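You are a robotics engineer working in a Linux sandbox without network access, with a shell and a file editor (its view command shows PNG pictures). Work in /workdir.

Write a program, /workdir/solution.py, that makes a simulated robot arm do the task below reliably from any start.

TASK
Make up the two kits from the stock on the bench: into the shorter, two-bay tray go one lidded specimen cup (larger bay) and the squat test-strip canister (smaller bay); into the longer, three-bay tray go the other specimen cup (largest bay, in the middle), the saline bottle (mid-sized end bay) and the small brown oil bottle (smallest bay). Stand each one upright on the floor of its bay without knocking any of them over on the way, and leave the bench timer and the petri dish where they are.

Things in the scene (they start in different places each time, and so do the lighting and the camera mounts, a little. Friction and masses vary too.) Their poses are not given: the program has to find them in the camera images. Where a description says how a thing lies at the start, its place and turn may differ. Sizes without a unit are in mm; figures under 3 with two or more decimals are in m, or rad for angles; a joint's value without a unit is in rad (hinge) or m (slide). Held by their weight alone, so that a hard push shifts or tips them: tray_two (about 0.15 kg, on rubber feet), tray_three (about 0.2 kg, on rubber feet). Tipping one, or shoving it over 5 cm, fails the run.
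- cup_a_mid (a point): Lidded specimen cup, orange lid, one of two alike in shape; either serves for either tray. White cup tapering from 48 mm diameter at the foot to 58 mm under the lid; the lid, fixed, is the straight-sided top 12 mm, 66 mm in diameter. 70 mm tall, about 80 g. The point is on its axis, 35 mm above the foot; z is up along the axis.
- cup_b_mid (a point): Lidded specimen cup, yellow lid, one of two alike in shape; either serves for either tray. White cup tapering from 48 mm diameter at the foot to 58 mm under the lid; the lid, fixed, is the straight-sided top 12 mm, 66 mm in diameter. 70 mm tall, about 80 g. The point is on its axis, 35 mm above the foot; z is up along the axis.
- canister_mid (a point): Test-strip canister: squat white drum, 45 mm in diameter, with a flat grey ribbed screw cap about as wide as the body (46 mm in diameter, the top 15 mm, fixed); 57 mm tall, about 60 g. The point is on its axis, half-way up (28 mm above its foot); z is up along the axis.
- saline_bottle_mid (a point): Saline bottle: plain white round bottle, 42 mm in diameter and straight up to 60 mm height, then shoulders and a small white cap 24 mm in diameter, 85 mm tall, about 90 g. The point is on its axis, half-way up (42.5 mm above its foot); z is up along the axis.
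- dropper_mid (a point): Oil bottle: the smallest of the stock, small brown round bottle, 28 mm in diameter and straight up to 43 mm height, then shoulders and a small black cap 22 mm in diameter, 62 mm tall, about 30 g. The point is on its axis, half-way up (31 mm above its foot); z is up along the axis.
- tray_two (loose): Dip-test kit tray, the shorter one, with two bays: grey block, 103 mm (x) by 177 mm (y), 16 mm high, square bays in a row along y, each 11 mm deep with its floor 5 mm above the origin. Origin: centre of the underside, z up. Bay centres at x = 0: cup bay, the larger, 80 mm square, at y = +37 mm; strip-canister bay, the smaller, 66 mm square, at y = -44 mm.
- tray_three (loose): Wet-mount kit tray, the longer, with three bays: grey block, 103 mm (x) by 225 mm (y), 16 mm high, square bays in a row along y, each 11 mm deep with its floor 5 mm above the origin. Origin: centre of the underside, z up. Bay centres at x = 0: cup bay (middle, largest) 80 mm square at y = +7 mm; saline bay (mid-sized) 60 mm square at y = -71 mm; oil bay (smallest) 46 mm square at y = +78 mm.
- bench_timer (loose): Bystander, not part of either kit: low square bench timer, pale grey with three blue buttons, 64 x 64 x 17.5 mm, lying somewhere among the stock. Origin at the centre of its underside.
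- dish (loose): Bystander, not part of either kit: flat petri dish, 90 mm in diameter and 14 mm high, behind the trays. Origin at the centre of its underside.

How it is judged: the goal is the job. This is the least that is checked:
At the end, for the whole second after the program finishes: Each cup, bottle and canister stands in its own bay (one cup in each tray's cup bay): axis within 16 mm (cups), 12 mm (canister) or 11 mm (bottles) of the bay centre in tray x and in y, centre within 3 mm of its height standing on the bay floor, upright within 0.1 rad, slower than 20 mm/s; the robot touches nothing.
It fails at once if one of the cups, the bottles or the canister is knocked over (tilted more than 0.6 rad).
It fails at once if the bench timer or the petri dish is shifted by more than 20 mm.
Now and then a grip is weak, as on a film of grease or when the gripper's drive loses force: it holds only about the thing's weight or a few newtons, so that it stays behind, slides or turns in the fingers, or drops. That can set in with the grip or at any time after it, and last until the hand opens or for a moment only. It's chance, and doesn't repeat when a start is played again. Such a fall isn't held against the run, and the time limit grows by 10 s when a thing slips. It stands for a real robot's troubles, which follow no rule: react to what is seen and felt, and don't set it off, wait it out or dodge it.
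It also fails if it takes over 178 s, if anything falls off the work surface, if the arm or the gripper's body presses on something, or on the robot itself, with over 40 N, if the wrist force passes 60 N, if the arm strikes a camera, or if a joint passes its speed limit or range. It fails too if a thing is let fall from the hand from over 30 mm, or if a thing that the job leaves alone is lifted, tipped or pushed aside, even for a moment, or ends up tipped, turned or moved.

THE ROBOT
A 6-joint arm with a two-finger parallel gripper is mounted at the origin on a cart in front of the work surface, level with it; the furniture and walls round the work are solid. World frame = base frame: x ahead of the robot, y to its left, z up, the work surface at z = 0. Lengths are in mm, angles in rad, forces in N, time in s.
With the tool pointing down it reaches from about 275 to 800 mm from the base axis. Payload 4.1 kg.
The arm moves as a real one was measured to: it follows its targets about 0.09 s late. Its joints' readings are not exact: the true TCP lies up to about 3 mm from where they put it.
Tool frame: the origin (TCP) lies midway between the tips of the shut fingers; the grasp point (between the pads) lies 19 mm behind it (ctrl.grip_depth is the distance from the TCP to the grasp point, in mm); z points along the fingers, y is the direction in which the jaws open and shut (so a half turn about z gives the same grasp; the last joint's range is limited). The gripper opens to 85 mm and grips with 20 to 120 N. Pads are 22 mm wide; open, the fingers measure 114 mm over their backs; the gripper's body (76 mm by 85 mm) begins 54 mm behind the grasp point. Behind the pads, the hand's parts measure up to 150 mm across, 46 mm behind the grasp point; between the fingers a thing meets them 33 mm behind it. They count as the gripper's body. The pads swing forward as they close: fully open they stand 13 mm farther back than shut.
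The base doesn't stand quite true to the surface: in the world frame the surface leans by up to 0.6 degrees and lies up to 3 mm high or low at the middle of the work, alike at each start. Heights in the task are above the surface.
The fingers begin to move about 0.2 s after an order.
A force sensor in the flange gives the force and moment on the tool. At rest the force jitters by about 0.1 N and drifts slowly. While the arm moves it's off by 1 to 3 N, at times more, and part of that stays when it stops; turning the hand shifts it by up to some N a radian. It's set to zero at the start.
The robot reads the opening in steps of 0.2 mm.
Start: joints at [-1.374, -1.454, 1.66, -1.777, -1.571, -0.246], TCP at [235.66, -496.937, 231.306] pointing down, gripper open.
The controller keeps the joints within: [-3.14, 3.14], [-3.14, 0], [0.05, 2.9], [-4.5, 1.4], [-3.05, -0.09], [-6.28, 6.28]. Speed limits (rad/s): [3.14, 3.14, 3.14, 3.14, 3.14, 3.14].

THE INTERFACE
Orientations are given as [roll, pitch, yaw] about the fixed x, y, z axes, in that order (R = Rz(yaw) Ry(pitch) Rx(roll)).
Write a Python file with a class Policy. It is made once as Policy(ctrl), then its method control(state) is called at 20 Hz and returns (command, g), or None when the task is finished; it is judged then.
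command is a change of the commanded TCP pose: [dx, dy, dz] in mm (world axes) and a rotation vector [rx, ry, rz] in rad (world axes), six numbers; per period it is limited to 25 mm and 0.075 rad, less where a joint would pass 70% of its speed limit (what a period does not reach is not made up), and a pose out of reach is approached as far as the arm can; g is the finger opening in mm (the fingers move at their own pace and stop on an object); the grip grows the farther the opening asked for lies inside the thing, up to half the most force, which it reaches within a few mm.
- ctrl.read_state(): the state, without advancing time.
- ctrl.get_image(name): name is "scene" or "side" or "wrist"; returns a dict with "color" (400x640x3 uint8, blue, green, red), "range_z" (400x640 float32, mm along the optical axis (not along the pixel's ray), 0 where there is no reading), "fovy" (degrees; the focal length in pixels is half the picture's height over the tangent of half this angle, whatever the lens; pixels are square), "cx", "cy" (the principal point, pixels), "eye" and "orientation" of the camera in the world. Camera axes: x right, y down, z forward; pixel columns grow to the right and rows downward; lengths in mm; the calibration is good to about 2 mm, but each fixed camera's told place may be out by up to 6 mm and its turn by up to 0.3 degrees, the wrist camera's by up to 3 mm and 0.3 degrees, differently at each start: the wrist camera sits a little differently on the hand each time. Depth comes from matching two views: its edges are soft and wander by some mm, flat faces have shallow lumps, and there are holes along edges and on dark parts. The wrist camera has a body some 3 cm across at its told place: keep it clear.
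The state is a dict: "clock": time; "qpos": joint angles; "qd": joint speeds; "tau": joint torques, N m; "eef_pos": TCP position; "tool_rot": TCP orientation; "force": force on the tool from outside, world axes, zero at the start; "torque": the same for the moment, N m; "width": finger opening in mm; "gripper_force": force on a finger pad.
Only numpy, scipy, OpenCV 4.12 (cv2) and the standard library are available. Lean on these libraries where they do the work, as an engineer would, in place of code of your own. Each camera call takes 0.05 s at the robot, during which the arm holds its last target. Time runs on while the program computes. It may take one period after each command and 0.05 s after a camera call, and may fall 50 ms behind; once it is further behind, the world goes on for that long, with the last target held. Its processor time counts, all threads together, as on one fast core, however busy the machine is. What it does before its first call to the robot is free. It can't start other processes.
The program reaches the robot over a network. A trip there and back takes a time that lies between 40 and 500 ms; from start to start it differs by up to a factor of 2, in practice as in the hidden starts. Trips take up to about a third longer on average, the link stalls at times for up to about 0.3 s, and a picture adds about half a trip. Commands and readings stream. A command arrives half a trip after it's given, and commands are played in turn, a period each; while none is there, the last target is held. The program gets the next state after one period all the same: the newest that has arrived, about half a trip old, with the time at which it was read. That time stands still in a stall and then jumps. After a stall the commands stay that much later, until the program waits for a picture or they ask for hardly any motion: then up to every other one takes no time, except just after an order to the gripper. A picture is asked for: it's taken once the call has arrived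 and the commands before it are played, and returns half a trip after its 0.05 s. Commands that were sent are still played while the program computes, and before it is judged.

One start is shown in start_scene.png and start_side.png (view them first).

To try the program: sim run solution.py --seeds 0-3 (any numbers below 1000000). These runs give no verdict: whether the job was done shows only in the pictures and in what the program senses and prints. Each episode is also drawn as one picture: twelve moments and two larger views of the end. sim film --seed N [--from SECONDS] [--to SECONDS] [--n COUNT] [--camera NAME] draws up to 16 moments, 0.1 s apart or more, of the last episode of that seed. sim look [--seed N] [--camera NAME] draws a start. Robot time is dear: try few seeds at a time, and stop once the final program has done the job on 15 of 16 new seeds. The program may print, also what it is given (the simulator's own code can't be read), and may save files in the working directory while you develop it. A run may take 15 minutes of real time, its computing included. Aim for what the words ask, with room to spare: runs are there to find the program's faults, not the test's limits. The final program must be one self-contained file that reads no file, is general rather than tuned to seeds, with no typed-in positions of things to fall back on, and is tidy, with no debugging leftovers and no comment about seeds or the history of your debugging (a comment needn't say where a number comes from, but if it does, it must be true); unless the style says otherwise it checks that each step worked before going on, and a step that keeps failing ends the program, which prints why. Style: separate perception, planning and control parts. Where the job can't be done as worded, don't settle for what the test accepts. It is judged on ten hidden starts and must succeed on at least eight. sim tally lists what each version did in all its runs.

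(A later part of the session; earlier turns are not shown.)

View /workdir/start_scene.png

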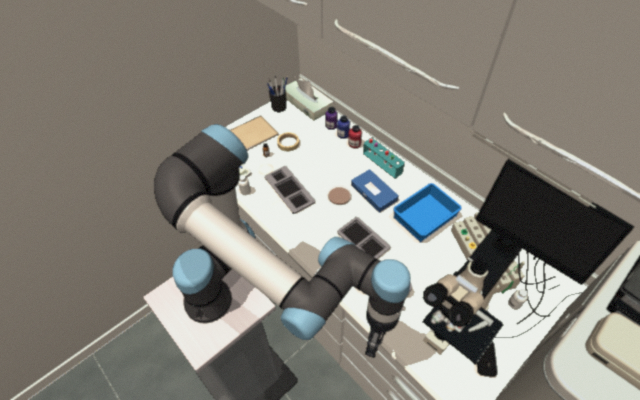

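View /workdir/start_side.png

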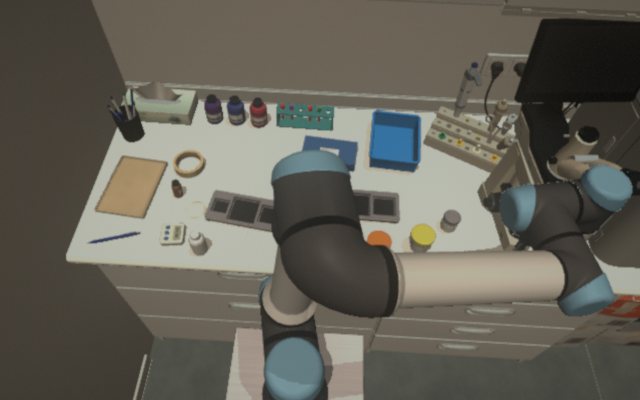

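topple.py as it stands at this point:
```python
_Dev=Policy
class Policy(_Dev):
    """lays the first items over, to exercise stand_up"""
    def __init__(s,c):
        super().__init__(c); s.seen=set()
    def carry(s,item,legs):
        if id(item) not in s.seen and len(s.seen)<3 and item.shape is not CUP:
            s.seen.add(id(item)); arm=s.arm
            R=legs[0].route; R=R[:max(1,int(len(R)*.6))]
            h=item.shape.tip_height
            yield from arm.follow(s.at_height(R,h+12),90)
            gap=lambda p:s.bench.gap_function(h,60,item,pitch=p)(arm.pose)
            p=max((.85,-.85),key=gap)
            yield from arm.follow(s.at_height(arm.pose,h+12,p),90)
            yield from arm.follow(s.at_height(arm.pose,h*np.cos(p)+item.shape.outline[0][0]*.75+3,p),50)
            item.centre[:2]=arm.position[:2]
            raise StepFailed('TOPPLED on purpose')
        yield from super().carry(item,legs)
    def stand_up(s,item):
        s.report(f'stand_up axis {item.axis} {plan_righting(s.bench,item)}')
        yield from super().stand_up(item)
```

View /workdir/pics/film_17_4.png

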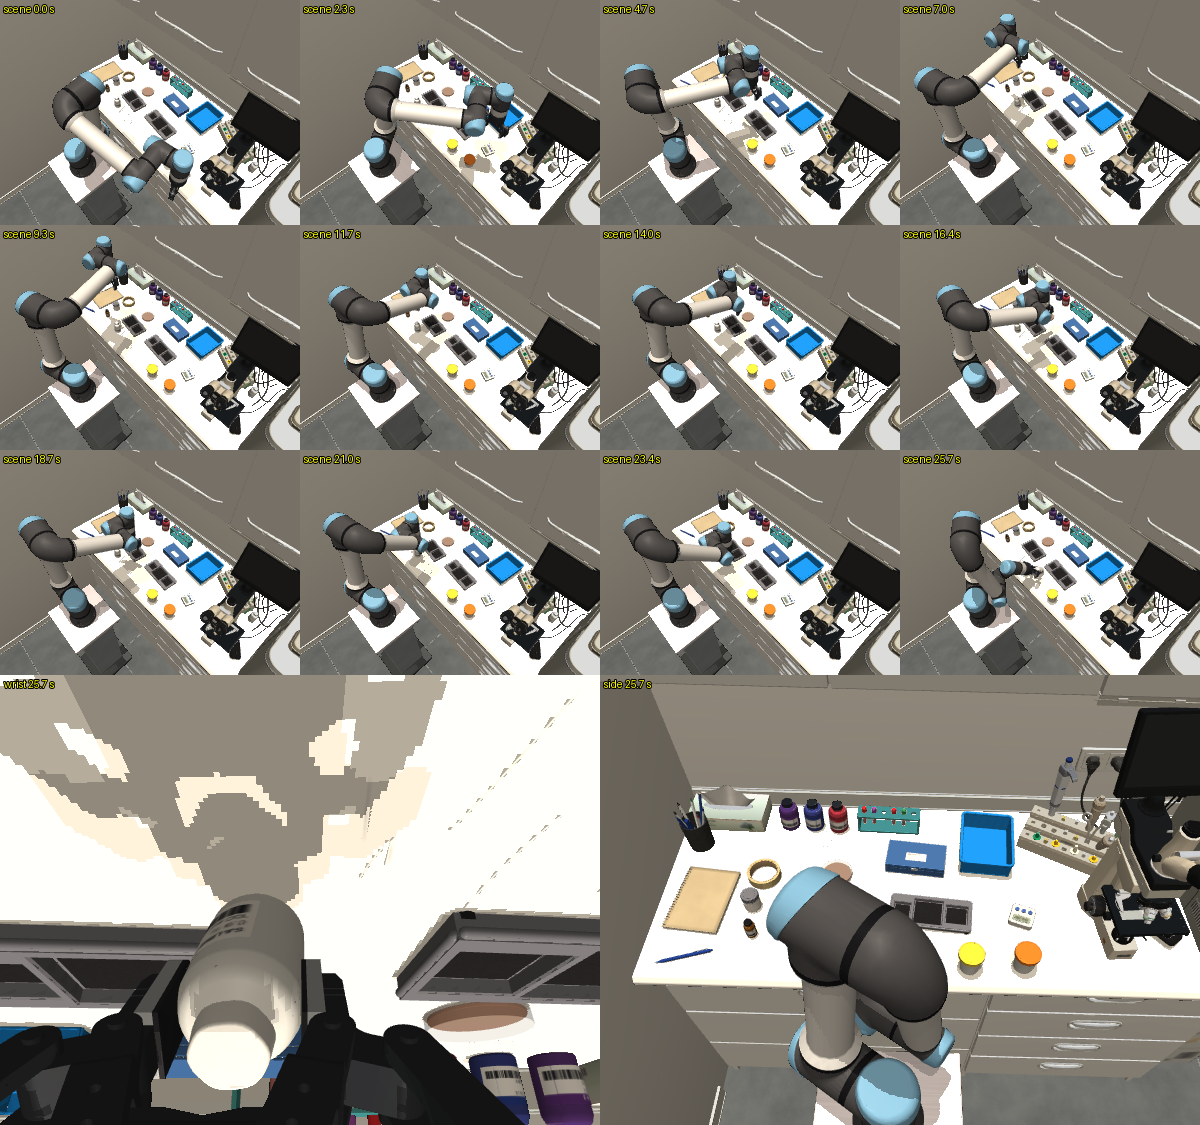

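```bash
cd /workdir; sed -i 's/gap=lambda p:s.bench.gap_function(h,60,item,pitch=p)(arm.pose)/gap=lambda p:s.bench.gap_function(h,60,item,pitch=p)(arm.pose)-1000*(np.linalg.norm(arm.pose[:2]+300*np.sin(p)*heading(arm.pose))<320)/' topple.py
cat solution.py devtail.py topple.py > devt.py; sim run devt.py --seeds 4 
```

```text
seed 4: stopped at 188.01 s: out of time (188.01 s, 7.77 s of it while the program computed)
  peaks (forces smoothed over 0.04 s; joint_speed as a share of its limit): {'wrist_N': 12.38, 'joint_speed': 0.47}
  printed:
    [   7.4 s] trays [array([533.81, -94.62,  -0.09]), array([533.44, 179.2 ,   6.16])] items [('cup', array([ 385.16, -331.93])), ('cup', array([ 376.85, -191.41])), ('can', array([543.96, 395.18])), ('sal', array([426.12, 221.09])), ('oil', array([453.69, 378.28]))]
    [  16.4 s] mount [0.03 0.4  0.  ]
    [  18.7 s]   #9 located saline bottle foot [426.04 222.73   0.04] tilt 0.000
    [  25.3 s] saline bottle: TOPPLED on purpose
    [  28.2 s]   #10 located saline bottle foot [405.94   0.45  20.81] tilt 1.572
    [  29.2 s]   #11 located saline bottle foot [406.07   0.59  20.43] tilt 1.562
    [  29.2 s] stand_up axis [ 1.   -0.    0.01] Righting(grasp=array([442.81,   0.54,   3.14]), height=12.248207951709851, pitch=-0.7810259939637314, place=array([446.  ,   6.  ,   2.36]))
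    [  44.0 s]   #12 held foot [440.16  11.77  22.71] relx 33.1 tilt 0.000 w 40.0 f 60 yaw 2.36
    [  49.5 s]   #13 located saline bottle foot [439.71  12.13  -0.09] tilt 0.000
    [  52.2 s]   #14 located saline bottle foot [440.14  11.66  -0.01] tilt 0.000
    [  55.2 s]   #15 held foot [440.2   11.67   7.5 ] relx 0.1 tilt 0.000 w 39.3 f 60 yaw -0.00
    [  58.3 s]   #16 held foot [446.13 -89.81  22.87] relx 0.1 tilt 0.000 w 39.3 f 60 yaw 0.79
    [  59.6 s]   #17 held foot [ 467.54 -109.88   23.02] relx 0.0 tilt 0.000 w 39.3 f 60 yaw 0.79
    [  60.8 s]   #18 held foot [ 486.89 -127.81   22.98] relx 0.1 tilt 0.000 w 39.3 f 60 yaw 0.79
    [  62.1 s]   #19 held foot [ 506.14 -145.87   23.01] relx 0.1 tilt 0.000 w 39.3 f 60 yaw 0.79
    [  63.1 s]   #20 held foot [ 527.54 -165.92   22.96] relx 0.0 tilt 0.000 w 39.3 f 60 yaw 0.79
    [  67.4 s]   #21 located saline bottle foot [ 528.06 -165.81    5.45] tilt 0.000
    [  69.0 s]   #22 located cup foot [ 374.41 -194.37    0.28] tilt 0.000
    [  72.0 s]   #23 held foot [ 374.43 -194.34    7.24] relx 0.1 tilt 0.000 w 63.1 f 66 yaw 0.00
    [  79.4 s]   #24 held foot [445.75 216.34  23.39] relx 0.2 tilt 0.000 w 63.1 f 66 yaw -1.57
    [  80.7 s]   #25 held foot [475.6  216.    22.75] relx 0.2 tilt 0.000 w 63.1 f 66 yaw -1.57
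    [  82.0 s]   #26 held foot [505.45 215.8   22.74] relx 0.1 tilt 0.000 w 63.1 f 66 yaw -1.57
    [  83.1 s]   #27 held foot [538.27 215.35  22.78] relx 0.3 tilt 0.000 w 63.1 f 66 yaw -1.57
    [  87.2 s]   #28 located cup foot [538.2  217.19   5.65] tilt 0.000
    [  89.3 s]   #29 located oil bottle foot [453.82 379.39  -0.23] tilt 0.000
    [  93.6 s] oil bottle: TOPPLED on purpose
    [  96.5 s]   #30 located oil bottle foot [463.04 395.15  14.09] tilt 1.598
    [  97.5 s]   #31 located oil bottle foot [463.03 394.91  13.97] tilt 1.595
    [  97.5 s] stand_up axis [-1.   -0.07 -0.02] Righting(grasp=array([443.53, 393.62,  -3.08]), height=12.381035305216244, pitch=0.7976294131520306, place=array([390.  , 394.  ,  -3.14]))
    [ 103.7 s]   #32 held foot [451.26 390.3  143.72] relx -10.7 tilt 1.831 w 26.7 f 21 yaw -3.08
    [ 107.7 s]   #33 held foot [390.56 393.99  20.48] relx -15.7 tilt 0.000 w 26.7 f 21 yaw -3.14
    [ 113.8 s]   #34 located oil bottle foot [390.84 392.84  -0.23] tilt 0.000
    [ 115.3 s]   #35 located oil bottle foot [391.18 392.12  -0.31] tilt 0.000
    [ 118.4 s]   #36 held foot [391.25 392.2    7.76] relx -0.1 tilt 0.000 w 26.0 f 59 yaw -2.36
    [ 125.2 s]   #37 held foot [479.66  41.32  23.28] relx -0.2 tilt 0.000 w 26.0 f 59 yaw -2.36
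    [ 126.5 s]   #38 held foot [498.89  22.46  23.23] relx -0.1 tilt 0.000 w 26.0 f 59 yaw -2.36
    [ 127.7 s]   #39 held foot [518.21   3.74  23.22] relx -0.2 tilt 0.000 w 26.0 f 59 yaw -2.36
    [ 128.8 s]   #40 held foot [539.66 -17.14  23.17] relx -0.2 tilt 0.000 w 26.0 f 59 yaw -2.36
    [ 133.3 s]   #41 located oil bottle foot [540.03 -17.46   5.34] tilt 0.000
    [ 135.9 s]   #42 located canister foot [546.9  395.55  -0.51] tilt 0.000
    [ 143.3 s] canister: TOPPLED on purpose
    [ 146.3 s]   #43 located canister foot [424.23 213.8   21.92] tilt 1.554
    [ 146.3 s] stand_up axis [1.   0.04 0.02] Righting(grasp=array([438.22, 214.37,   0.04]), height=np.float64(6.157075962016993), pitch=0.0, place=array([406.  , 298.  ,   0.79]))
    [ 157.2 s]   #44 located canister foot [396.31 288.46  22.01] tilt 1.554
    [ 157.2 s] stand_up axis [0.71 0.7  0.02] Righting(grasp=array([414.01, 305.8 ,   0.77]), height=12.217418092543163, pitch=0.7771772615678952, place=array([414.  , 302.  ,   1.05]))
    [ 166.4 s]   #45 held foot [409.94 295.05  21.56] relx -24.0 tilt 0.000 w 43.9 f 61 yaw 1.05
    [ 172.3 s]   #46 located canister foot [408.18 293.61  -0.58] tilt 0.000
    [ 173.4 s]   #47 located canister foot [408.03 293.58  -0.56] tilt 0.000
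    [ 176.5 s]   #48 held foot [408.04 293.62   7.36] relx 0.1 tilt 0.000 w 44.0 f 61 yaw 0.79
    [ 181.3 s]   #49 held foot [443.89 137.19  23.03] relx 0.1 tilt 0.000 w 44.0 f 61 yaw -1.57
    [ 182.6 s]   #50 held foot [473.32 136.57  23.01] relx 0.0 tilt 0.000 w 44.0 f 61 yaw -1.57
    [ 183.8 s]   #51 held foot [499.81 135.76  23.  ] relx 0.1 tilt 0.000 w 44.0 f 61 yaw -1.57
    [ 184.9 s]   #52 held foot [529.25 135.05  22.96] relx 0.1 tilt 0.000 w 44.0 f 61 yaw -1.57
seed 4 drawn, picture: /workdir/pics/film_18_4.png
1 run
```

View /workdir/pics/film_18_4.png

```bash
cd /workdir; sed -n '100,560p' solution.py
```

```bash
cd /workdir; sed -n '560,$p' solution.py; awk 'length>110' solution.py | wc -l
```

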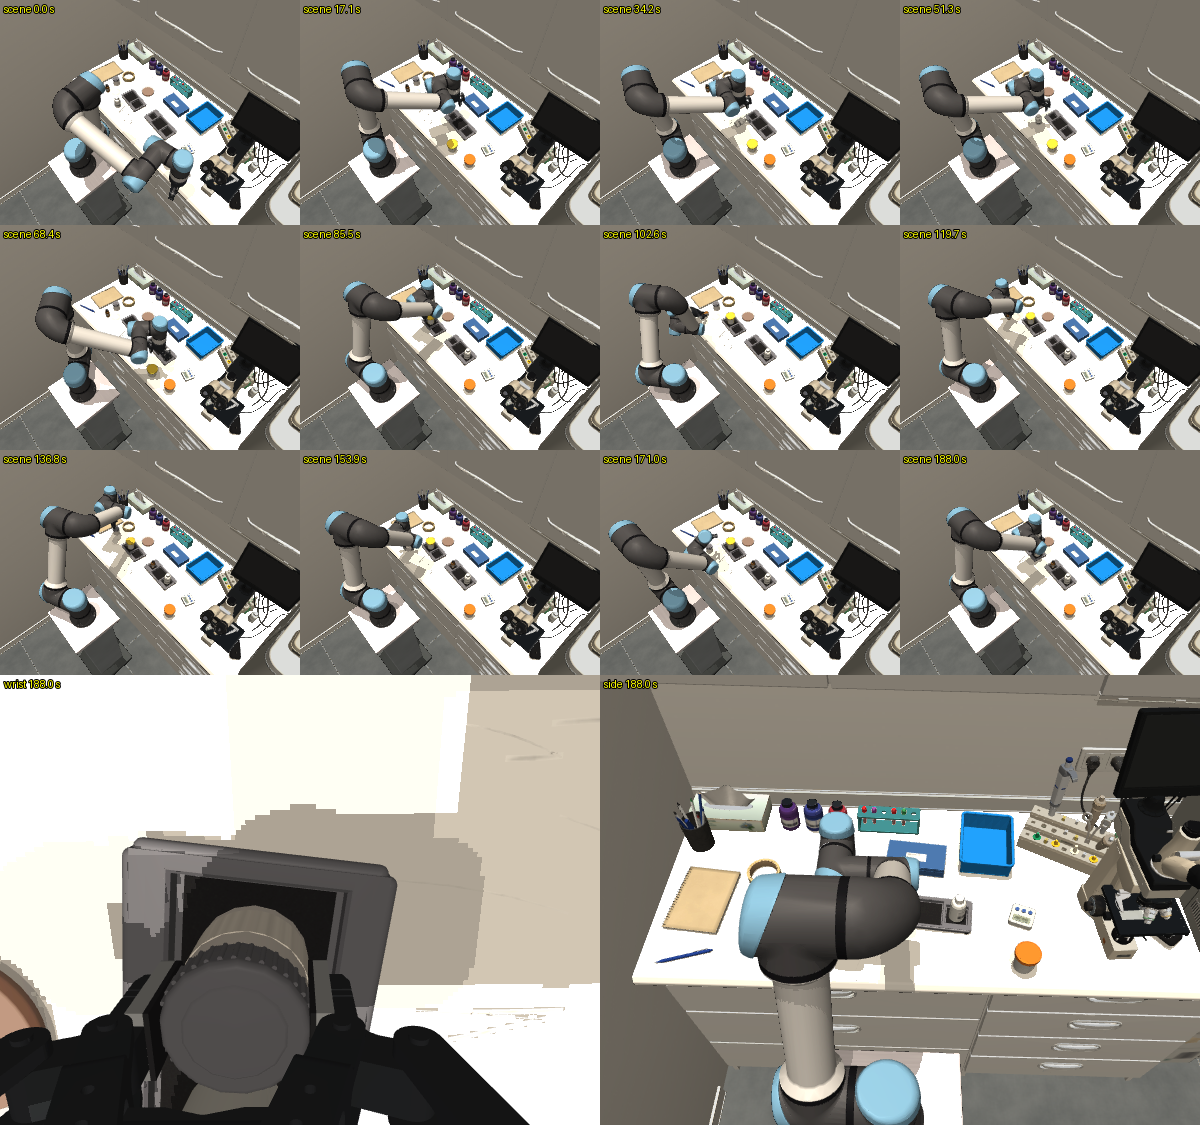

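```text


def turn2d(yaw):
    return np.array([[np.cos(yaw), -np.sin(yaw)], [np.sin(yaw), np.cos(yaw)]])


# ---------------------------------------------------------------------------------------
# Perception
# ---------------------------------------------------------------------------------------

GOOD_FIT = 1.8          # mean distance of depth points from a shape that they lie on
GOOD_SHARE = 0.75       # share of the depth points round a tray that its model must explain


class Grid:
    """A top-down raster of the part of the bench that the arm works over."""
    CELL = 4.0
    ORIGIN = np.array([200.0, -640.0])
    SIZE = (140, 320)

    @classmethod
    def index(cls, xy):
        """Row and column of the cells under points, clamped to the raster."""
        cells = np.floor((xy - cls.ORIGIN) / cls.CELL).astype(int)
        return (np.clip(cells[..., 0], 0, cls.SIZE[0] - 1),
                np.clip(cells[..., 1], 0, cls.SIZE[1] - 1))

    @classmethod
    def centres(cls):
        return cls.ORIGIN + (np.moveaxis(np.indices(cls.SIZE), 0, -1) + 0.5) * cls.CELL

    @classmethod
    def heights(cls, points):
        """The greatest height in each cell, -inf where nothing was seen."""
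        top = np.full(cls.SIZE, -np.inf)
        np.maximum.at(top, cls.index(points[:, :2]), points[:, 2])
        return top


def optics(image):
    """A picture's focal length and the rotation from its camera to the world."""
    return (image["range_z"].shape[0] / 2 / np.tan(np.radians(image["fovy"]) / 2),
            Rotation.from_euler("xyz", image["orientation"]).as_matrix())


def world_points(image):
    """The depth picture as world points, without the fringe at steps in depth."""
    depth = image["range_z"]
    kernel = np.ones((3, 3), np.uint8)
    step = cv2.dilate(depth, kernel) - cv2.erode(np.where(depth > 0, depth, np.inf), kernel)
    rows, cols = np.nonzero((depth > 0) & (step < 0.04 * depth))
    focal, turn = optics(image)
    rays = np.c_[(cols - image["cx"]) / focal, (rows - image["cy"]) / focal, np.ones(len(rows))]
    return rays * depth[rows, cols, None] @ turn.T + image["eye"]


def fit_surface(points):
    """Coefficients (a, b, c) of the bench surface z = a x + b y + c."""
    near = points[np.abs(points[:, 2]) < 14][::15]
    if len(near) < 200:
        raise StepFailed("the bench surface is not in view")
    rows = np.c_[near[:, :2], np.ones(len(near))]
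    plane = np.array([0, 0, np.percentile(near[:, 2], 35)])
    for band in (4, 2.5, 1.5, 1.5):
        on = np.abs(rows @ plane - near[:, 2]) < band
        plane = np.linalg.lstsq(rows[on], near[on, 2], rcond=None)[0]
    return plane


def thin(points, count):
    return points[::max(1, len(points) // count)]


def surface_distance(points, shape, centre, axis):
    """Distance from points to the surface of a shape in a given pose."""
    offset = points - centre
    along = offset @ axis
    flat = np.c_[np.linalg.norm(offset - along[:, None] * axis, axis=1), along + shape.height / 2]
    corners = np.array([(0, 0), *shape.outline, (0, shape.height)], float)
    edges = np.diff(corners, axis=0)
    to_corner = flat[:, None] - corners[:-1]
    share = np.clip((to_corner * edges).sum(2) / (edges ** 2).sum(1), 0, 1)
    return np.linalg.norm(to_corner - share[..., None] * edges, axis=2).min(1)


def fit_item(points, guess, may_tilt):
    """Fit a shape's pose to points. Returns the item and the points' mean distance from it."""
    points = thin(points, 600)
    across = np.linalg.svd(guess.axis[None])[2][1:]

    def pose(p):
        axis = guess.axis + (p[3:] @ across / 30 if may_tilt else 0)
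        return guess.centre + p[:3], axis / np.linalg.norm(axis)

    fit = least_squares(lambda p: surface_distance(points, guess.shape, *pose(p)),
                        np.full(5 if may_tilt else 3, 0.5), loss="soft_l1", f_scale=1.0,
                        ftol=1e-4, max_nfev=40)
    return Item(guess.shape, *pose(fit.x)), float(np.mean(np.minimum(fit.fun, 6)))


def standing_under(points, shape):
    """The shape, upright, with its top at the highest of the points."""
    top = np.percentile(points[:, 2], 98)
    xy = points[points[:, 2] > top - 5, :2].mean(0)
    return Item(shape, np.array([*xy, top - shape.height / 2]), UP)


def fit_any_pose(points, shape):
    """The shape's pose, standing, leaning or lying, that explains the points, or None."""
    item, misfit = fit_item(points, standing_under(points, shape), may_tilt=True)
    if misfit > GOOD_FIT / 2 or item.tilt > UPRIGHT:
        middle = np.array([*points[:, :2].mean(0), np.percentile(points[:, 2], 98) - shape.radius])
        guesses = [Item(shape, middle, np.array([np.cos(a), np.sin(a), 0])) for a in np.arange(6) * np.pi / 3]
        item, misfit = min([(item, misfit)] + [fit_item(points, guess, True) for guess in guesses],
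                           key=lambda fit: fit[1])
    if item.tilt < UPRIGHT:
        item, misfit = fit_item(points, Item(shape, item.centre, UP), may_tilt=False)
    return item if misfit < GOOD_FIT else None


def clusters(points, lowest):
    """The groups of points that stand apart, seen from above, over a given height."""
    points = points[points[:, 2] > lowest]
    cells = Grid.index(points[:, :2])
    counts = np.zeros(Grid.SIZE, int)
    np.add.at(counts, cells, 1)
    labels, number = ndimage.label(counts >= 3, np.ones((3, 3)))
    groups = (points[labels[cells] == n + 1] for n in range(number))
    return [group for group in groups if len(group) >= 120]


def find_stock(points):
    """The five pieces of stock, which stand upright, told apart by height and girth."""
    candidates = []
    for group in clusters(points, 32):
        top = np.percentile(group[:, 2], 98)
        xy, radius = cv2.minEnclosingCircle(thin(group, 2000)[:, :2].astype(np.float32))
        fits = [fit_item(group, Item(shape, np.array([*xy, top - shape.height / 2]), UP), False)
                for shape in dict.fromkeys(STOCK)
                if abs(top - shape.height) < 10 and -5 < radius - shape.radius < 10]
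        if fits:
            candidates.append(min(fits, key=lambda fit: fit[1]))
    spare = [item for item, misfit in sorted(candidates, key=lambda fit: fit[1]) if misfit < 1.5 * GOOD_FIT]
    stock = []
    for shape in STOCK:
        item = next((item for item in spare if item.shape is shape and item not in stock), None)
        if item is None:
            raise StepFailed(f"a {shape.name} was not found")
        stock.append(item)
    return stock


def tray_heights(model, pose, xy):
    """Height of a tray at points, with edges as soft as the camera's."""
    u, v = np.moveaxis((xy - pose[:2]) @ turn2d(pose[2]), -1, 0)

    def inside(middle, width, length):
        return expit((width / 2 - np.abs(u)) / 1.2) * expit((length / 2 - np.abs(v - middle)) / 1.2)

    bays = sum(inside(y, side, side) for _, y, side in model.bays)
    return TRAY_HEIGHT * inside(0, TRAY_WIDTH, model.length) - (TRAY_HEIGHT - BAY_FLOOR) * bays


def fit_tray(points, tray):
    """Refine a tray's pose. Returns the tray and the share of points it explains."""
    local = (points[:, :2] - tray.pose[:2]) @ turn2d(tray.pose[2])
    near = (np.abs(local) < (TRAY_WIDTH / 2 + 12, tray.model.length / 2 + 12)).all(1)
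    points = thin(points[near & (points[:, 2] < TRAY_HEIGHT + 5)], 4000)
    if len(points) < 1000:
        return tray, 0.0
    fit = least_squares(lambda p: tray_heights(tray.model, p, points[:, :2]) - points[:, 2],
                        tray.pose, x_scale=(1, 1, 0.01), loss="soft_l1", f_scale=2.0,
                        ftol=1e-5, max_nfev=30)
    return Tray(tray.model, fit.x), float(np.mean(np.abs(fit.fun) < 4))


def find_tray(points, model):
    """Match the tray's relief against the height map at every turn, then refine it."""
    top = Grid.heights(points)
    relief = np.clip(np.where(np.isfinite(top), top, BAY_FLOOR), 0, 30).astype(np.float32)
    reach = int(model.length / 2 / Grid.CELL) + 7
    relief = np.pad(relief, reach)
    patch = (np.moveaxis(np.indices((2 * reach + 1,) * 2), 0, -1) - reach) * Grid.CELL
    matches = []
    for yaw in np.radians(np.arange(0, 360, 6)):
        template = tray_heights(model, np.array([0, 0, yaw]), patch).astype(np.float32)
        mask = (np.abs(patch @ turn2d(yaw)) < (TRAY_WIDTH / 2 + 10, model.length / 2 + 10)).all(-1)
        error = cv2.matchTemplate(relief, template, cv2.TM_SQDIFF, mask=mask.astype(np.float32))
        cell = np.unravel_index(error.argmin(), error.shape)
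        matches.append((error[cell] / mask.sum(), *Grid.centres()[cell], yaw))
    fits = [fit_tray(points, Tray(model, np.array(match[1:]))) for match in sorted(matches)[:4]]
    tray, share = max(fits, key=lambda fit: fit[1])
    if share < GOOD_SHARE:
        raise StepFailed(f"the {model.name} was not found")
    return tray


def find_in_hand(points, shape, tcp, tool, width):
    """The item between the pads, or None. `tcp` and the points share one frame."""
    local = tool.inv().apply(points - tcp)
    points = points[(np.abs(local[:, 1]) < width / 2 - 3) & (np.abs(local[:, 0]) < shape.radius + 15)
                    & (local[:, 2] > -52) & (local[:, 2] < shape.tip_height + 15)
                    & (points[:, 2] > TRAY_HEIGHT + 4)]
    if len(points) < 200:
        return None
    item = fit_any_pose(points, shape) or standing_under(points, shape)
    if np.linalg.norm(item.xy - tcp[:2]) > 35:
        return None
    if item.tilt < UPRIGHT:
        # The pads centre it, which is surer than the picture.
        jaws = tool.apply([0, 1, 0])
        item.centre = item.centre - jaws * ((item.centre - tcp) @ jaws)
    return item


class Camera:
    """The wrist camera. It gives points as (x, y, height above the bench)."""

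    def __init__(self, ctrl):
        self.ctrl = ctrl
        self.mount_error = np.zeros(3)      # in the tool frame
        self.surface = np.zeros(3)          # its level is as last seen, so truest near the hand
        self.image = None

    def surface_z(self, xy):
        return xy @ self.surface[:2] + self.surface[2]

    def capture(self, tool):
        self.image = self.ctrl.get_image("wrist")
        return world_points(self.image) - tool.apply(self.mount_error)

    def level(self, points):
        """Turn z into height, after correcting the surface's level by the bench in view."""
        heights = points[:, 2] - self.surface_z(points[:, :2])
        on_bench = heights[np.abs(heights) < 3.5]
        shift = 0.0
        if len(on_bench) > 5000:
            shift = np.median(on_bench[on_bench < np.percentile(on_bench, 25) + 2])
        self.surface[2] += shift
        return np.c_[points[:, :2], heights - shift][heights > -8]

    def darker_end(self, item):
        """The direction to a lying item's darker end in the last picture."""
        focal, turn = optics(self.image)
        grey = cv2.cvtColor(self.image["color"], cv2.COLOR_BGR2GRAY)

        def brightness(direction):
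            point = item.centre + direction * (item.shape.height / 2 - 7) + UP * item.shape.radius
            x, y, z = (point + UP * self.surface_z(point[:2]) - self.image["eye"]) @ turn
            pixel = (self.image["cx"] + focal * x / z, self.image["cy"] + focal * y / z)
            return cv2.getRectSubPix(grey, (7, 7), pixel).mean()

        return min((item.axis, -item.axis), key=brightness)

    def overview(self):
        """Coarse points on what stands on the bench, from a fixed camera; the arm must be off it."""
        points = world_points(self.ctrl.get_image("scene"))
        return points[(points[:, 0] > 315) & (points[:, 2] > 25) & (points[:, 2] < 550)]


# ---------------------------------------------------------------------------------------
# Planning
# ---------------------------------------------------------------------------------------

HOVER = 135.0           # TCP height for looking and for travel with an empty hand
SKIM, CROSS, LEAP = 8.0, 24.0, 105.0    # carried foot over bare bench, over trays, over stock
HOP = 36.0              # longest move between checks of the hold where the bench is not bare
MAX_OPENING = 85.0
WORKSPACE = ((300, -520), (650, 520))   # corners of the area that the TCP keeps to
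YAWS = np.radians(np.arange(-180, 181, 15.0))
MM_PER_RAD = 60.0       # what a turn of the hand costs, as a distance
MIN_GAP, GOOD_GAP = 4.0, 22.0


def tool_rotation(yaw, pitch):
    """Fingers down, jaws across the heading `yaw`, the hand leaning towards it by `pitch`."""
    return Rotation.from_euler("xyz", [np.pi, pitch, yaw])


def opening_for(shape):
    return min(MAX_OPENING, shape.grip_width + 24)


def hand_columns(opening, pitch):
    """The hand as upright cylinders: (ahead, aside, radius, lowest height over the TCP)."""
    fingers = [(opening / 2 + 6, 13, 0), (opening / 2 + 14, 19, 35), (55, 22, 50)]
    parts = [(0, side * y, radius, back) for y, radius, back in fingers for side in (-1, 1)]
    parts += [(0, 0, 48, 70), (77, 20, 35, 115), (0, 0, 62, 150)]      # body, camera, flange
    if pitch:
        parts += [(0, 0, 62, 220), (0, 0, 80, 300)]                    # wrist
    cos, sin = np.cos(pitch), np.sin(pitch)
    return [(x * cos + back * sin, y, radius, back * cos - x * sin - radius * abs(sin))
            for x, y, radius, back in parts]


class Bench:
    """What is known of the bench: fixed relief, trays and stock."""

    def __init__(self, views, overview, trays, items):
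        self.trays, self.items = trays, items
        self.cells = Grid.centres()
        maps = np.array([ndimage.median_filter(Grid.heights(view), 3) for view in views])
        coarse = ndimage.median_filter(Grid.heights(overview), 3)
        tall = (maps.max(0) > 100) | (coarse > 130)
        # The lowest reading of a cell drops the ghosts that single views leave behind edges.
        relief = np.where(np.isfinite(maps), maps, np.inf).min(0)
        surveyed = ndimage.binary_closing(np.isfinite(relief), iterations=8)
        relief = np.where(np.isfinite(relief), relief, np.where(surveyed, 0, coarse))
        self.relief = np.where(tall, np.inf, np.maximum(relief, 0))
        for item in items:
            self.relief[self.disc(item, 10)] = 0
        self.inland = ndimage.distance_transform_edt(surveyed) * Grid.CELL

    def disc(self, item, margin):
        """The cells under an item."""
        lean = item.axis[:2] * item.shape.height / 2
        offset = self.cells - item.xy
        along = np.clip(offset @ lean / max(lean @ lean, 1e-6), -1, 1)
        return np.linalg.norm(offset - along[..., None] * lean, axis=-1) < item.shape.radius + margin

    def distance_to(self, height, without=None):
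        """Per cell, how far away the nearest thing taller than `height` is."""
        blocked = self.relief > height
        for item in self.items:
            if item is not without and item.centre[2] + item.shape.height / 2 > height:
                blocked |= self.disc(item, 0)
        free = (~blocked).astype(np.uint8)
        return (cv2.distanceTransform(free, cv2.DIST_L2, 5) - 0.5) * Grid.CELL

    def open_bench(self, item):
        """Per cell, whether an item can be stood there."""
        foot_radius = item.shape.outline[0][0]
        return np.minimum(self.distance_to(4, item), self.inland) > foot_radius + 9

    def unexplained(self, points, item):
        """The points that belong neither to the fixed relief nor to the other items."""
        known = ndimage.maximum_filter(self.relief, 3) + 4
        for other in self.items:
            if other is not item:
                known[self.disc(other, 6)] = np.inf
        return points[points[:, 2] > known[Grid.index(points[:, :2])]]

    def gap_function(self, tcp_height, opening, item=None, foot_height=None, pitch=0.0):
        """A function from poses (x, y, yaw) to the side clearance of the hand and its load."""
        columns = hand_columns(opening, pitch)
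        if foot_height is not None:
            columns.append((0, 0, item.shape.radius, foot_height - tcp_height))
        fields = {low: self.distance_to(max(tcp_height + low - 3, 6), item)
                  for low in {column[3] for column in columns}}

        def gap(poses):
            tool_x = heading(poses)
            tool_y = tool_x[..., ::-1] * (1, -1)
            return np.min([fields[low][Grid.index(poses[..., :2] + x * tool_x + y * tool_y)] - radius
                           for x, y, radius, low in columns], axis=0)
        return gap


def gap_cost(gap):
    """Cost per mm of travel at a given clearance."""
    return np.where(gap < MIN_GAP, np.inf, 1 + 12 * np.clip(1 - gap / GOOD_GAP, 0, 1) ** 2)


def poses_at(xy):
    return np.c_[np.tile(xy, (len(YAWS), 1)), YAWS]


def pose_distance(step):
    return np.linalg.norm(step * (1, 1, MM_PER_RAD), axis=-1)


def heading(poses):
    return np.stack([np.cos(poses[..., 2]), np.sin(poses[..., 2])], -1)


def sample_line(start, end):
    return np.linspace(start, end, 2 + int(pose_distance(end - start) / 3))


def move_cost(starts, ends, rate, sideways):
    """Cost of short moves: `rate` per mm, and `sideways` per mm across the jaws' direction."""
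    step = ends - starts
    return pose_distance(step) * rate + sideways * np.abs((step[:, :2] * heading(starts)).sum(1))


def search(cost, start, start_cost, goal, goal_cost, sideways=0.0):
    """The cheapest route of (x, y, yaw) poses between two places, or None.

    `cost` maps poses to a cost per mm; the start and goal costs are given per yaw in YAWS.
    """
    step = 12.0
    xs, ys = (np.arange(low + (origin - low) % step, high, step)
              for origin, low, high in zip(start, *WORKSPACE))
    poses = np.stack(np.meshgrid(xs, ys, YAWS, indexing="ij"), -1)
    ids = np.arange(poses[..., 0].size).reshape(poses.shape[:3])
    poses = poses.reshape(-1, 3)
    rate = cost(poses)
    pairs = [(ids[:-1], ids[1:]), (ids[:, :-1], ids[:, 1:]), (ids[..., :-1], ids[..., 1:]),
             (ids[:-1, :-1], ids[1:, 1:]), (ids[:-1, 1:], ids[1:, :-1])]
    a, b = (np.concatenate([pair[k].ravel() for pair in pairs]) for k in (0, 1))
    weights = move_cost(poses[a], poses[b], (rate[a] + rate[b]) / 2, sideways)
    # One more node, joined to the start at every yaw, is the source.
    first, last = (ids[np.abs(xs - x).argmin(), np.abs(ys - y).argmin()] for x, y in (start, goal))
    source = len(poses)
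    a, b, weights = np.r_[a, np.full(len(first), source)], np.r_[b, first], np.r_[weights, start_cost + 1]
    usable = np.isfinite(weights)
    graph = sparse.csr_matrix((weights[usable], (a[usable], b[usable])), (source + 1,) * 2)
    total, before = dijkstra(graph, directed=False, indices=source, return_predecessors=True)
    if not np.isfinite(total[last] + goal_cost).any():
        return None
    nodes = [last[np.argmin(total[last] + goal_cost)]]
    while before[nodes[-1]] != source:
        nodes.append(before[nodes[-1]])
    route = poses[nodes[::-1]]
    return straighten(np.vstack([route, [*goal, route[-1, 2]]]), cost, sideways)


def straighten(route, cost, sideways):
    """Replace runs of lattice steps by straight lines that cost hardly more."""
    def line_cost(start, end):
        line = sample_line(start, end)
        return move_cost(line[:-1], line[1:], np.minimum(cost(line[1:]), 100), sideways).sum()

    so_far = np.r_[0, np.cumsum([line_cost(*ends) for ends in zip(route, route[1:])])]
    kept = [0]
    while kept[-1] < len(route) - 1:
        i = kept[-1]
        kept.append(next(j for j in range(len(route) - 1, i, -1)
                         if line_cost(route[i], route[j]) <= 1.03 * (so_far[j] - so_far[i]) + 5))
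    return route[kept]


def plan_travel(bench, pose, goal):
    """A route at hover height with the hand empty. A goal without a yaw may take any."""
    gap = bench.gap_function(HOVER, MAX_OPENING)
    if len(goal) == 3 and gap(sample_line(pose, goal)).min() > GOOD_GAP:
        return np.array([pose, goal])

    def turn_cost(yaw):
        return 100 * MM_PER_RAD * np.abs(YAWS - yaw)

    route = search(lambda poses: gap_cost(gap(poses)), pose[:2], turn_cost(pose[2]),
                   goal[:2], turn_cost(goal[2]) if len(goal) == 3 else 0)
    if route is None:
        raise StepFailed("there is no free way for the hand")
    return route


@dataclass
class Leg:
    """A stretch of a carry, with a check of the hold before it."""
    route: np.ndarray       # closely spaced (x, y, yaw) poses
    foot_height: float


def split_into_legs(route, open_bench):
    """Long low legs over bare bench and short higher ones elsewhere."""
    bare = ndimage.binary_opening(open_bench[Grid.index(route[:, :2])], np.ones(8))
    edges = [0, *np.nonzero(np.diff(bare))[0] + 1, len(route)]
    legs = []
    for start, end in zip(edges, edges[1:]):
```

```text
    for start, end in zip(edges, edges[1:]):
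        part = route[start:end]
        if bare[start]:
            legs.append(Leg(part, SKIM))
        else:
            travelled = np.r_[0, np.cumsum(np.linalg.norm(np.diff(part[:, :2], axis=0), axis=1))]
            cuts = np.linspace(0, travelled[-1], int(travelled[-1] / HOP) + 2)[1:-1]
            legs += [Leg(piece, CROSS) for piece in np.split(part, np.searchsorted(travelled, cuts))]
    return legs


def plan_transfer(bench, item, bay_xy, yaw):
    """The legs from an item to its bay; their ends give the grasp and the release.

    The item goes low, over bare bench and along the jaws' direction wherever it can:
    if it slips it then has no fall, and the pads keep it upright.
    """
    shape, opening = item.shape, opening_for(item.shape)
    hover_gap = bench.gap_function(HOVER, MAX_OPENING)

    def standing_cost(xy, floor):
        gap = bench.gap_function(floor + shape.tip_height, opening, item)
        return 60 * gap_cost(np.minimum(gap(poses_at(xy)), hover_gap(poses_at(xy))))

    start_cost = standing_cost(item.xy, item.foot[2]) + 0.3 * MM_PER_RAD * np.abs(YAWS - yaw)
    goal_cost = standing_cost(bay_xy, BAY_FLOOR)
    open_bench = bench.open_bench(item)
    risk = 5.0 * ~open_bench + 4 * np.clip(1 - bench.inland / 70, 0, 1)
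    for lowest, highest in ((SKIM, CROSS), (LEAP, LEAP)):
        gap = bench.gap_function(lowest + shape.tip_height, shape.grip_width, item, highest)
        route = search(lambda poses: gap_cost(gap(poses)) + risk[Grid.index(poses[..., :2])],
                       item.xy, start_cost, bay_xy, goal_cost, sideways=4.0)
        if route is not None:
            route = np.vstack([sample_line(*ends) for ends in zip(route, route[1:])])
            return [Leg(route, LEAP)] if lowest == LEAP else split_into_legs(route, open_bench)
    raise StepFailed("there is no room to move it")


@dataclass
class Righting:
    grasp: np.ndarray       # (x, y, yaw) of the hand on the item
    height: float
    pitch: float            # 0 if the item is only to be laid down where there is more room
    place: np.ndarray       # (x, y, yaw) of the hand where it puts the item down


def plan_righting(bench, item):
    """Take a tilted item with the hand pitched by half the tilt, so as to pitch it as far back.

    Where the pitched hand does not fit, the item is first moved, as it lies, to where it does.
    """
    shape, opening = item.shape, opening_for(item.shape)
    spots = bench.cells[bench.open_bench(item) & (bench.inland > 70)][::5]
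    places = np.c_[np.repeat(spots, len(YAWS), axis=0), np.tile(YAWS, len(spots))]

    def cost_at(poses, height, pitch, spare):
        wrist = np.linalg.norm(poses[..., :2] + 300 * np.sin(pitch) * heading(poses), axis=-1)
        gap = bench.gap_function(height, opening, item, pitch=pitch)(poses)
        return np.where((wrist > 320 + spare) & (wrist < 750 - spare), 60 * gap_cost(gap - spare), np.inf)

    lean = np.arctan2(item.axis[1], item.axis[0])
    options = []
    for yaw, half in ((lean, item.tilt / 2), (lean - np.copysign(np.pi, lean), -item.tilt / 2)):
        # Each way is (pitch, where along the item it is held, cost of each place).
        ways = [(half, shape.grip_height, cost_at(places, shape.grip_height - 12, -half, 8))]
        if item.tilt > LYING:
            for along in [shape.grip_height] if shape is CUP else [shape.grip_height, 14]:
                regrasps = places.copy()
                regrasps[:, :2] += np.sign(half) * (shape.grip_height - 11 - along) * heading(places)
                ways.append((0.0, along, 2000 + cost_at(places, 6, 0, 15) + cost_at(regrasps, 12, half, 10)))
        for pitch, along, place_cost in ways:
            tcp = item.foot + item.axis * along + tool_rotation(yaw, pitch).apply([0, 0, 16])
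            grasp, height = np.array([*tcp[:2], yaw]), max(tcp[2], 6 + 8 * abs(pitch))
            cost = cost_at(grasp, height, pitch, 0) + place_cost + pose_distance(places - grasp)
            options.append((cost.min(), Righting(grasp, height, pitch, places[cost.argmin()])))
    cost, righting = min(options, key=lambda option: option[0])
    if not np.isfinite(cost):
        raise StepFailed("there is no room to stand it up")
    return righting


@dataclass(eq=False)
class Job:
    item: Item
    tray: Tray
    bay_y: float

    @property
    def bay_xy(self):
        return self.tray.pose[:2] + turn2d(self.tray.pose[2]) @ (0, self.bay_y)

    @property
    def offset(self):
        """How far the item is from the middle of its bay, along the tray's axes."""
        return (self.item.xy - self.bay_xy) @ turn2d(self.tray.pose[2])

    @property
    def done(self):
        return (np.abs(self.offset).max() < 7 and abs(self.item.foot[2] - BAY_FLOOR) < 2.5
                and self.item.tilt < UPRIGHT)


def plan_jobs(bench):
    """Pair stock with bays (each cup with the tray on its side), innermost item first."""
    spare = sorted(bench.items, key=lambda item: item.xy[1])
    jobs = []
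    for tray in sorted(bench.trays, key=lambda tray: tray.pose[1]):
        for shape, bay_y, _ in tray.model.bays:
            item = next(item for item in spare if item.shape is shape)
            spare.remove(item)
            jobs.append(Job(item, tray, bay_y))
    middle = np.mean([tray.pose[1] for tray in bench.trays])
    return sorted(jobs, key=lambda job: abs(job.item.xy[1] - middle))


# ---------------------------------------------------------------------------------------
# Control
# ---------------------------------------------------------------------------------------

PERIOD = 0.05
FREE_SPEED, CARRY_SPEED, APPROACH_SPEED, LOWERING_SPEED = 350.0, 90.0, 130.0, 50.0
YAW_SPEED, PITCH_SPEED = 1.3, 0.8
FIRM_GRIP = 15.0        # N on a pad


class Arm:
    """Motion primitives. Each is a generator of one (command, opening) per period."""

    def __init__(self, state):
        self.state = state
        self.target = np.array([*state["eef_pos"], state["tool_rot"][2], 0.0])  # x, y, z, yaw, pitch
        self.opening = MAX_OPENING

    @property
    def position(self):
        return self.target[:3]

    @property
    def pose(self):
        return self.target[[0, 1, 3]]

    @property
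    def tool(self):
        return tool_rotation(*self.target[3:])

    def step(self, target):
        turn = tool_rotation(*target[3:]) * self.tool.inv()
        command = np.r_[target[:3] - self.position, turn.as_rotvec()]
        self.target = np.array(target, float)
        yield command, self.opening

    def hold(self, periods=1):
        for _ in range(periods):
            yield np.zeros(6), self.opening

    def follow(self, waypoints, speed, stop=lambda: False):
        """Pass through (x, y, z, yaw, pitch) waypoints. Returns False if `stop` cut it short."""
        points = np.vstack([self.target, waypoints])
        durations = np.linalg.norm(np.diff(points, axis=0) / (speed, speed, speed, YAW_SPEED, PITCH_SPEED), axis=1)
        times = np.r_[0, np.cumsum(durations + 1e-6)]
        ticks = np.linspace(0, times[-1], int(times[-1] / PERIOD) + 2)
        path = np.column_stack([np.interp(ticks, times, column) for column in points.T])
        # A moving average gives the ramps at both ends and rounds the corners.
        path = ndimage.uniform_filter1d(np.pad(path, ((2, 2), (0, 0)), "edge"), 5, axis=0, mode="nearest")
        for point in path[1:]:
            if stop():
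                return False
            yield from self.step(point)
        return True

    def shift(self, offset, speed):
        yield from self.follow(self.target + [*offset, 0, 0], speed)

    def wait_for(self, condition, seconds):
        for _ in range(int(seconds / PERIOD)):
            if condition():
                return True
            yield from self.hold()
        return False

    def arrive(self):
        """Wait until the readings show the arm at rest at its target."""
        def there():
            return (np.linalg.norm(self.state["eef_pos"] - self.position) < 2
                    and np.abs(self.state["qd"]).max() < 0.01)

        if not (yield from self.wait_for(there, 2.5)):
            self.target[:3] = self.state["eef_pos"]
            raise StepFailed("the arm did not reach its target")

    def grip(self, shape):
        """Close on an item, far enough to keep hold of its cap should it slide."""
        yield from self.arrive()
        self.opening = 2 * shape.outline[-1][0] - 10
        if not (yield from self.wait_for(lambda: self.state["gripper_force"] > FIRM_GRIP, 2.5)):
            raise StepFailed("the fingers got no firm grip")
        yield from self.hold(4)
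        if not -7 < self.state["width"] - shape.grip_width < 3:
            raise StepFailed("the fingers did not close on it")

    def release(self, opening):
        self.opening = opening
        if not (yield from self.wait_for(lambda: self.state["width"] > opening - 3, 3)):
            raise StepFailed("the fingers did not open")

    def grip_watch(self):
        """A test of whether the grip has changed from what it is now, or the load meets something."""
        then = self.state

        def changed():
            now = self.state
            return (abs(now["width"] - then["width"]) > 2
                    or now["gripper_force"] < 0.7 * then["gripper_force"] - 2
                    or np.linalg.norm(now["force"] - then["force"]) > 14)
        return changed

    def touch_down(self, depth):
        """Creep down until the load is felt to rest, but no farther than `depth`."""
        yield from self.arrive()
        yield from self.hold(2)
        free, lowest = self.state["force"][2], self.position[2] - depth
        offset = self.position[2] - self.state["eef_pos"][2]
        for _ in range(int(6 / PERIOD)):
            z = self.state["eef_pos"][2] + offset
            if self.state["force"][2] - free > 2 or z < lowest + 0.2:
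                return
            # The target stays close to the last reading, so delay cannot build up a push.
            drop = np.clip(self.position[2] - max(z - 0.6, lowest), 0, 0.2)
            yield from self.step(self.target - [0, 0, drop, 0, 0])


class Policy:
    """The job, as a script of checked steps that runs one period per call."""
    SURVEY = np.array([(480, y, 305, 0, 0) for y in np.linspace(-370, 310, 5)])
    ATTEMPTS = 6
    LAST_INSPECTION = 168.0     # s; later than this there is no time for a second look

    def __init__(self, ctrl):
        self.ctrl = ctrl
        self.camera = Camera(ctrl)
        self.arm = self.bench = None
        self.script = self.run()

    def control(self, state):
        self.arm = self.arm or Arm(state)
        self.arm.state = state
        return next(self.script, None)

    def report(self, text):
        print(f"[{self.arm.state['clock']:6.1f} s] {text}")

    def run(self):
        try:
            yield from self.survey()
            yield from self.measure_trays()
            jobs = plan_jobs(self.bench)
            for job in jobs:
                yield from self.complete(job)
            for job in sorted(jobs, key=lambda job: job.bay_xy[1]):
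                if self.arm.state["clock"] < self.LAST_INSPECTION:
                    yield from self.inspect(job)
                    yield from self.complete(job)
                self.report(f"{job.item.shape.name} stands in its bay of the {job.tray.model.name}, "
                            f"off centre by {job.offset.round(1)} mm")
            self.report("both kits are made up")
        except StepFailed as failure:
            self.report(f"giving up: {failure}")

    # ----- moving and looking -----

    def at_height(self, route, height, pitch=0.0):
        """Waypoints that keep the TCP at a height above the bench along (x, y, yaw) poses."""
        route = np.atleast_2d(route)
        z = self.camera.surface_z(route[:, :2]) + height
        return np.c_[route[:, :2], z, route[:, 2], np.full(len(route), pitch)]

    def travel(self, goal):
        route = plan_travel(self.bench, self.arm.pose, np.asarray(goal))
        yield from self.arm.follow(self.at_height(route, HOVER), FREE_SPEED)

    def withdraw(self, shape):
        """Let go, rise straight up and level the hand."""
        arm = self.arm
        yield from arm.release(max(arm.opening, opening_for(shape)))
        yield from arm.follow(np.vstack([self.at_height(arm.pose, HOVER, arm.target[4]),
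                                         self.at_height(arm.pose, HOVER)]), 1.5 * APPROACH_SPEED)
        arm.opening = MAX_OPENING

    def capture(self):
        yield from self.arm.hold(4)
        points = self.camera.capture(self.arm.tool)
        self.arm.state = self.ctrl.read_state()
        return points

    def look(self):
        return self.camera.level((yield from self.capture()))

    def survey(self):
        """Sweep the wrist camera along the bench and map it."""
        overview = self.camera.overview()
        # Swing about the base first, so as to come over the bench well inside its end.
        start = self.arm.target
        yield from self.arm.follow([[*turn2d(0.3) @ start[:2] * 0.83, self.SURVEY[0][2], start[3] + 0.3, 0],
                                    self.SURVEY[0]], FREE_SPEED)
        views = []
        for sweep in (self.SURVEY, self.SURVEY[::-1] - (40, -40, 40, 0, 0)):
            for viewpoint in sweep:
                yield from self.arm.follow(viewpoint, FREE_SPEED)
                points = yield from self.capture()
                views.append(points[points[:, 2] < viewpoint[2] - 60])
            try:
                self.camera.surface = fit_surface(np.vstack(views))
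                levelled = [self.camera.level(view) for view in views]
                points = np.vstack(levelled)
                trays = [find_tray(points, model) for model in TRAYS]
                self.bench = Bench(levelled, overview, trays, find_stock(points))
                return
            except StepFailed as failure:
                self.report(f"survey: {failure}")
        raise StepFailed("the survey keeps failing")

    def measure_tray(self, tray, yaw):
        yield from self.travel([*tray.pose[:2], yaw])
        for _ in range(3):
            fitted, share = fit_tray((yield from self.look()), tray)
            if share > GOOD_SHARE:
                return fitted.pose
        raise StepFailed(f"the {tray.model.name} is not where the survey saw it")

    def measure_trays(self):
        """Measure the trays from close by, the first from opposite sides.

        Half the disagreement between those two views is the error of the camera's mount.
        """
        first, second = sorted(self.bench.trays, key=lambda tray: -tray.pose[1])
        one = yield from self.measure_tray(first, np.pi / 2)
        other = yield from self.measure_tray(first, -np.pi / 2)
        self.camera.mount_error = self.arm.tool.inv().apply([*(other - one)[:2] / 2, 0])
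        first.pose = (one + other) / 2
        second.pose = yield from self.measure_tray(second, -np.pi / 2)

    def locate(self, item):
        """Update an item's pose, looking where it should be and then round about."""
        expected = item.xy.copy()
        for offset in ((0, 0), (0, 110), (0, -110), (90, 0), (-70, 0)):
            if np.linalg.norm(expected + offset - self.arm.position[:2]) > 15:
                try:
                    yield from self.travel(expected + offset)
                except StepFailed:
                    continue
            points = yield from self.look()
            strange = self.bench.unexplained(points[points[:, 2] < HOVER - 20], item)
            groups = clusters(strange, TRAY_HEIGHT + 3)
            for group in sorted(groups, key=lambda g: np.linalg.norm(g[:, :2].mean(0) - expected))[:2]:
                found = fit_any_pose(group, item.shape)
                if found is not None and -4 < found.lowest < TRAY_HEIGHT + 6:
                    item.centre, item.axis = found.centre, found.axis
                    if item.shape is CANISTER and item.tilt > LYING:
                        item.axis = self.camera.darker_end(item)    # its ends differ only in colour
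                    return points
        raise StepFailed(f"the {item.shape.name} is lost")

    def inspect(self, job):
        """Measure an item from above, and its tray too if the item is there."""
        for _ in range(2):
            points = yield from self.locate(job.item)
            if np.linalg.norm(job.item.xy - self.arm.position[:2]) < 20:
                break
        if np.linalg.norm(job.item.xy - job.bay_xy) < 40:
            fitted, share = fit_tray(points, job.tray)
            if share > GOOD_SHARE:
                job.tray.pose = fitted.pose

    # ----- handling -----

    def complete(self, job):
        """Get an item into its bay, starting afresh from wherever a failed try left it."""
        item, name = job.item, job.item.shape.name
        for _ in range(self.ATTEMPTS):
            if job.done:
                return
            try:
                yield from self.transfer(job) if item.tilt < UPRIGHT else self.stand_up(item)
            except StepFailed as failure:
                self.report(f"{name}: {failure}")
            yield from self.withdraw(item.shape)
            yield from self.inspect(job)
        if not job.done:
            raise StepFailed(f"the {name} could not be put in its bay")

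    def check_hold(self, item):
        """Look at the carried item and update its pose."""
        points = yield from self.look()
        state = self.arm.state
        tcp = state["eef_pos"] - UP * self.camera.surface_z(state["eef_pos"][:2])
        held = find_in_hand(points, item.shape, tcp, self.arm.tool, state["width"])
        if held is None or state["width"] < self.arm.opening + 2.5:
            raise StepFailed("it slipped out of the fingers")
        item.centre, item.axis = held.centre, held.axis

    def set_down(self, item, xy, floor):
        """Stand the carried item at a place, straightening it first if it has turned in the pads."""
        arm = self.arm
        lean = np.arctan2(item.axis[:2] @ heading(arm.pose), item.axis[2])
        if abs(lean) > UPRIGHT and item.lowest > floor + 3:
            pitch = np.clip(arm.target[4] - lean, -0.9, 0.9)
            yield from arm.follow([*arm.position + 15 * UP, arm.pose[2], pitch], LOWERING_SPEED)
            yield from self.check_hold(item)
        if item.lowest > floor + 1.5:
            yield from arm.shift([*(xy - item.foot[:2]), 0], LOWERING_SPEED)
            yield from arm.follow(arm.target - [0, 0, max(item.lowest - floor - 2.5, 0), 0, 0],
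                                  LOWERING_SPEED, arm.grip_watch())
            yield from arm.touch_down(5)
            item.centre, item.axis = np.array([*xy, floor + item.shape.height / 2]), UP

    def transfer(self, job):
        """Pick a standing item and carry it to its bay."""
        arm, item, shape = self.arm, job.item, job.item.shape
        legs = plan_transfer(self.bench, item, job.bay_xy, arm.pose[2])
        yield from self.travel(legs[0].route[0])
        yield from self.locate(item)
        if item.tilt > UPRIGHT or np.linalg.norm(item.xy - legs[0].route[0, :2]) > 12:
            raise StepFailed("it has moved")
        grasp = [*item.xy, arm.pose[2]]
        arm.opening = opening_for(shape)
        yield from arm.follow(np.vstack([self.at_height(grasp, item.foot[2] + shape.height + 20),
                                         self.at_height(grasp, item.foot[2] + shape.tip_height)]),
                              APPROACH_SPEED)
        yield from arm.grip(shape)
        yield from self.carry(item, legs)
        yield from self.check_hold(item)
        yield from self.set_down(item, job.bay_xy, BAY_FLOOR)

    def carry(self, item, legs):
        """Follow the legs, checking the hold before each one and whenever the grip changes.

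        A poor hold is given up at the first place where the item can stand;
        until then the hand rises by as much as the item has slid.
        """
        arm, open_bench = self.arm, self.bench.open_bench(item)
        floor, sound, slid, legs = item.foot[2], True, 0.0, list(legs)
        while legs:
            leg = legs[0]
            height = leg.foot_height + item.shape.tip_height + slid
            sound &= yield from arm.follow(self.at_height(arm.pose, height), LOWERING_SPEED, arm.grip_watch())
            yield from self.check_hold(item)
            sag = leg.foot_height - item.lowest
            sound = sound and sag < 4 and item.tilt < UPRIGHT and arm.state["gripper_force"] > FIRM_GRIP
            if not sound and floor is not None:
                yield from self.set_down(item, item.foot[:2], floor)
                raise StepFailed("the hold was poor, so it was set down")
            if sag > 4 and not slid:
                slid = sag
                continue
            if item.lowest < TRAY_HEIGHT - 2 < leg.foot_height:
                raise StepFailed("it keeps sinking in the fingers")
            yield from self.carry_along(item, leg, height)
            reached = len(leg.route) - 1 - pose_distance(leg.route[::-1] - arm.pose).argmin()
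            if reached < len(leg.route) - 1:
                sound, legs[0] = False, Leg(leg.route[reached:], leg.foot_height)
            else:
                legs.pop(0)
            floor = 0.0 if open_bench[Grid.index(arm.position[:2])] else None

    def carry_along(self, item, leg, height):
        """Move along a leg until its end or a change in the grip."""
        arm = self.arm
        finished = yield from arm.follow(self.at_height(leg.route, height), CARRY_SPEED, arm.grip_watch())
        item.centre[:2] = (arm.position if finished else arm.state["eef_pos"])[:2]

    def stand_up(self, item):
        """Stand an item that a slip has left leaning or lying on a free patch of bench."""
        arm, plan = self.arm, plan_righting(self.bench, item)
        yield from self.travel(plan.grasp)
        route = plan_travel(self.bench, plan.grasp, plan.place)
        arm.opening = opening_for(item.shape)
        yield from arm.follow(self.at_height(plan.grasp, HOVER, plan.pitch), APPROACH_SPEED)
        yield from arm.follow(self.at_height(plan.grasp, plan.height, plan.pitch), APPROACH_SPEED)
        yield from arm.grip(item.shape)
        low = item.shape.grip_height + 12 if plan.pitch else plan.height - item.lowest + 3
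        clear = HOVER + 20
        way = np.vstack([self.at_height(plan.grasp, clear, plan.pitch), self.at_height(route, clear),
                         self.at_height(plan.place, clear, -plan.pitch)])
        if not (yield from arm.follow(way, 1.5 * APPROACH_SPEED, arm.grip_watch())):
            item.centre[:2] = arm.position[:2]
            yield from self.check_hold(item)
            yield from arm.follow(self.at_height(plan.place, clear, -plan.pitch), APPROACH_SPEED)
        yield from arm.follow(self.at_height(plan.place, low, -plan.pitch), APPROACH_SPEED)
        item.centre[:2] = plan.place[:2]
        if plan.pitch:
            yield from self.check_hold(item)
            yield from self.set_down(item, item.foot[:2], 0)
        else:
            yield from arm.touch_down(6)
1
```

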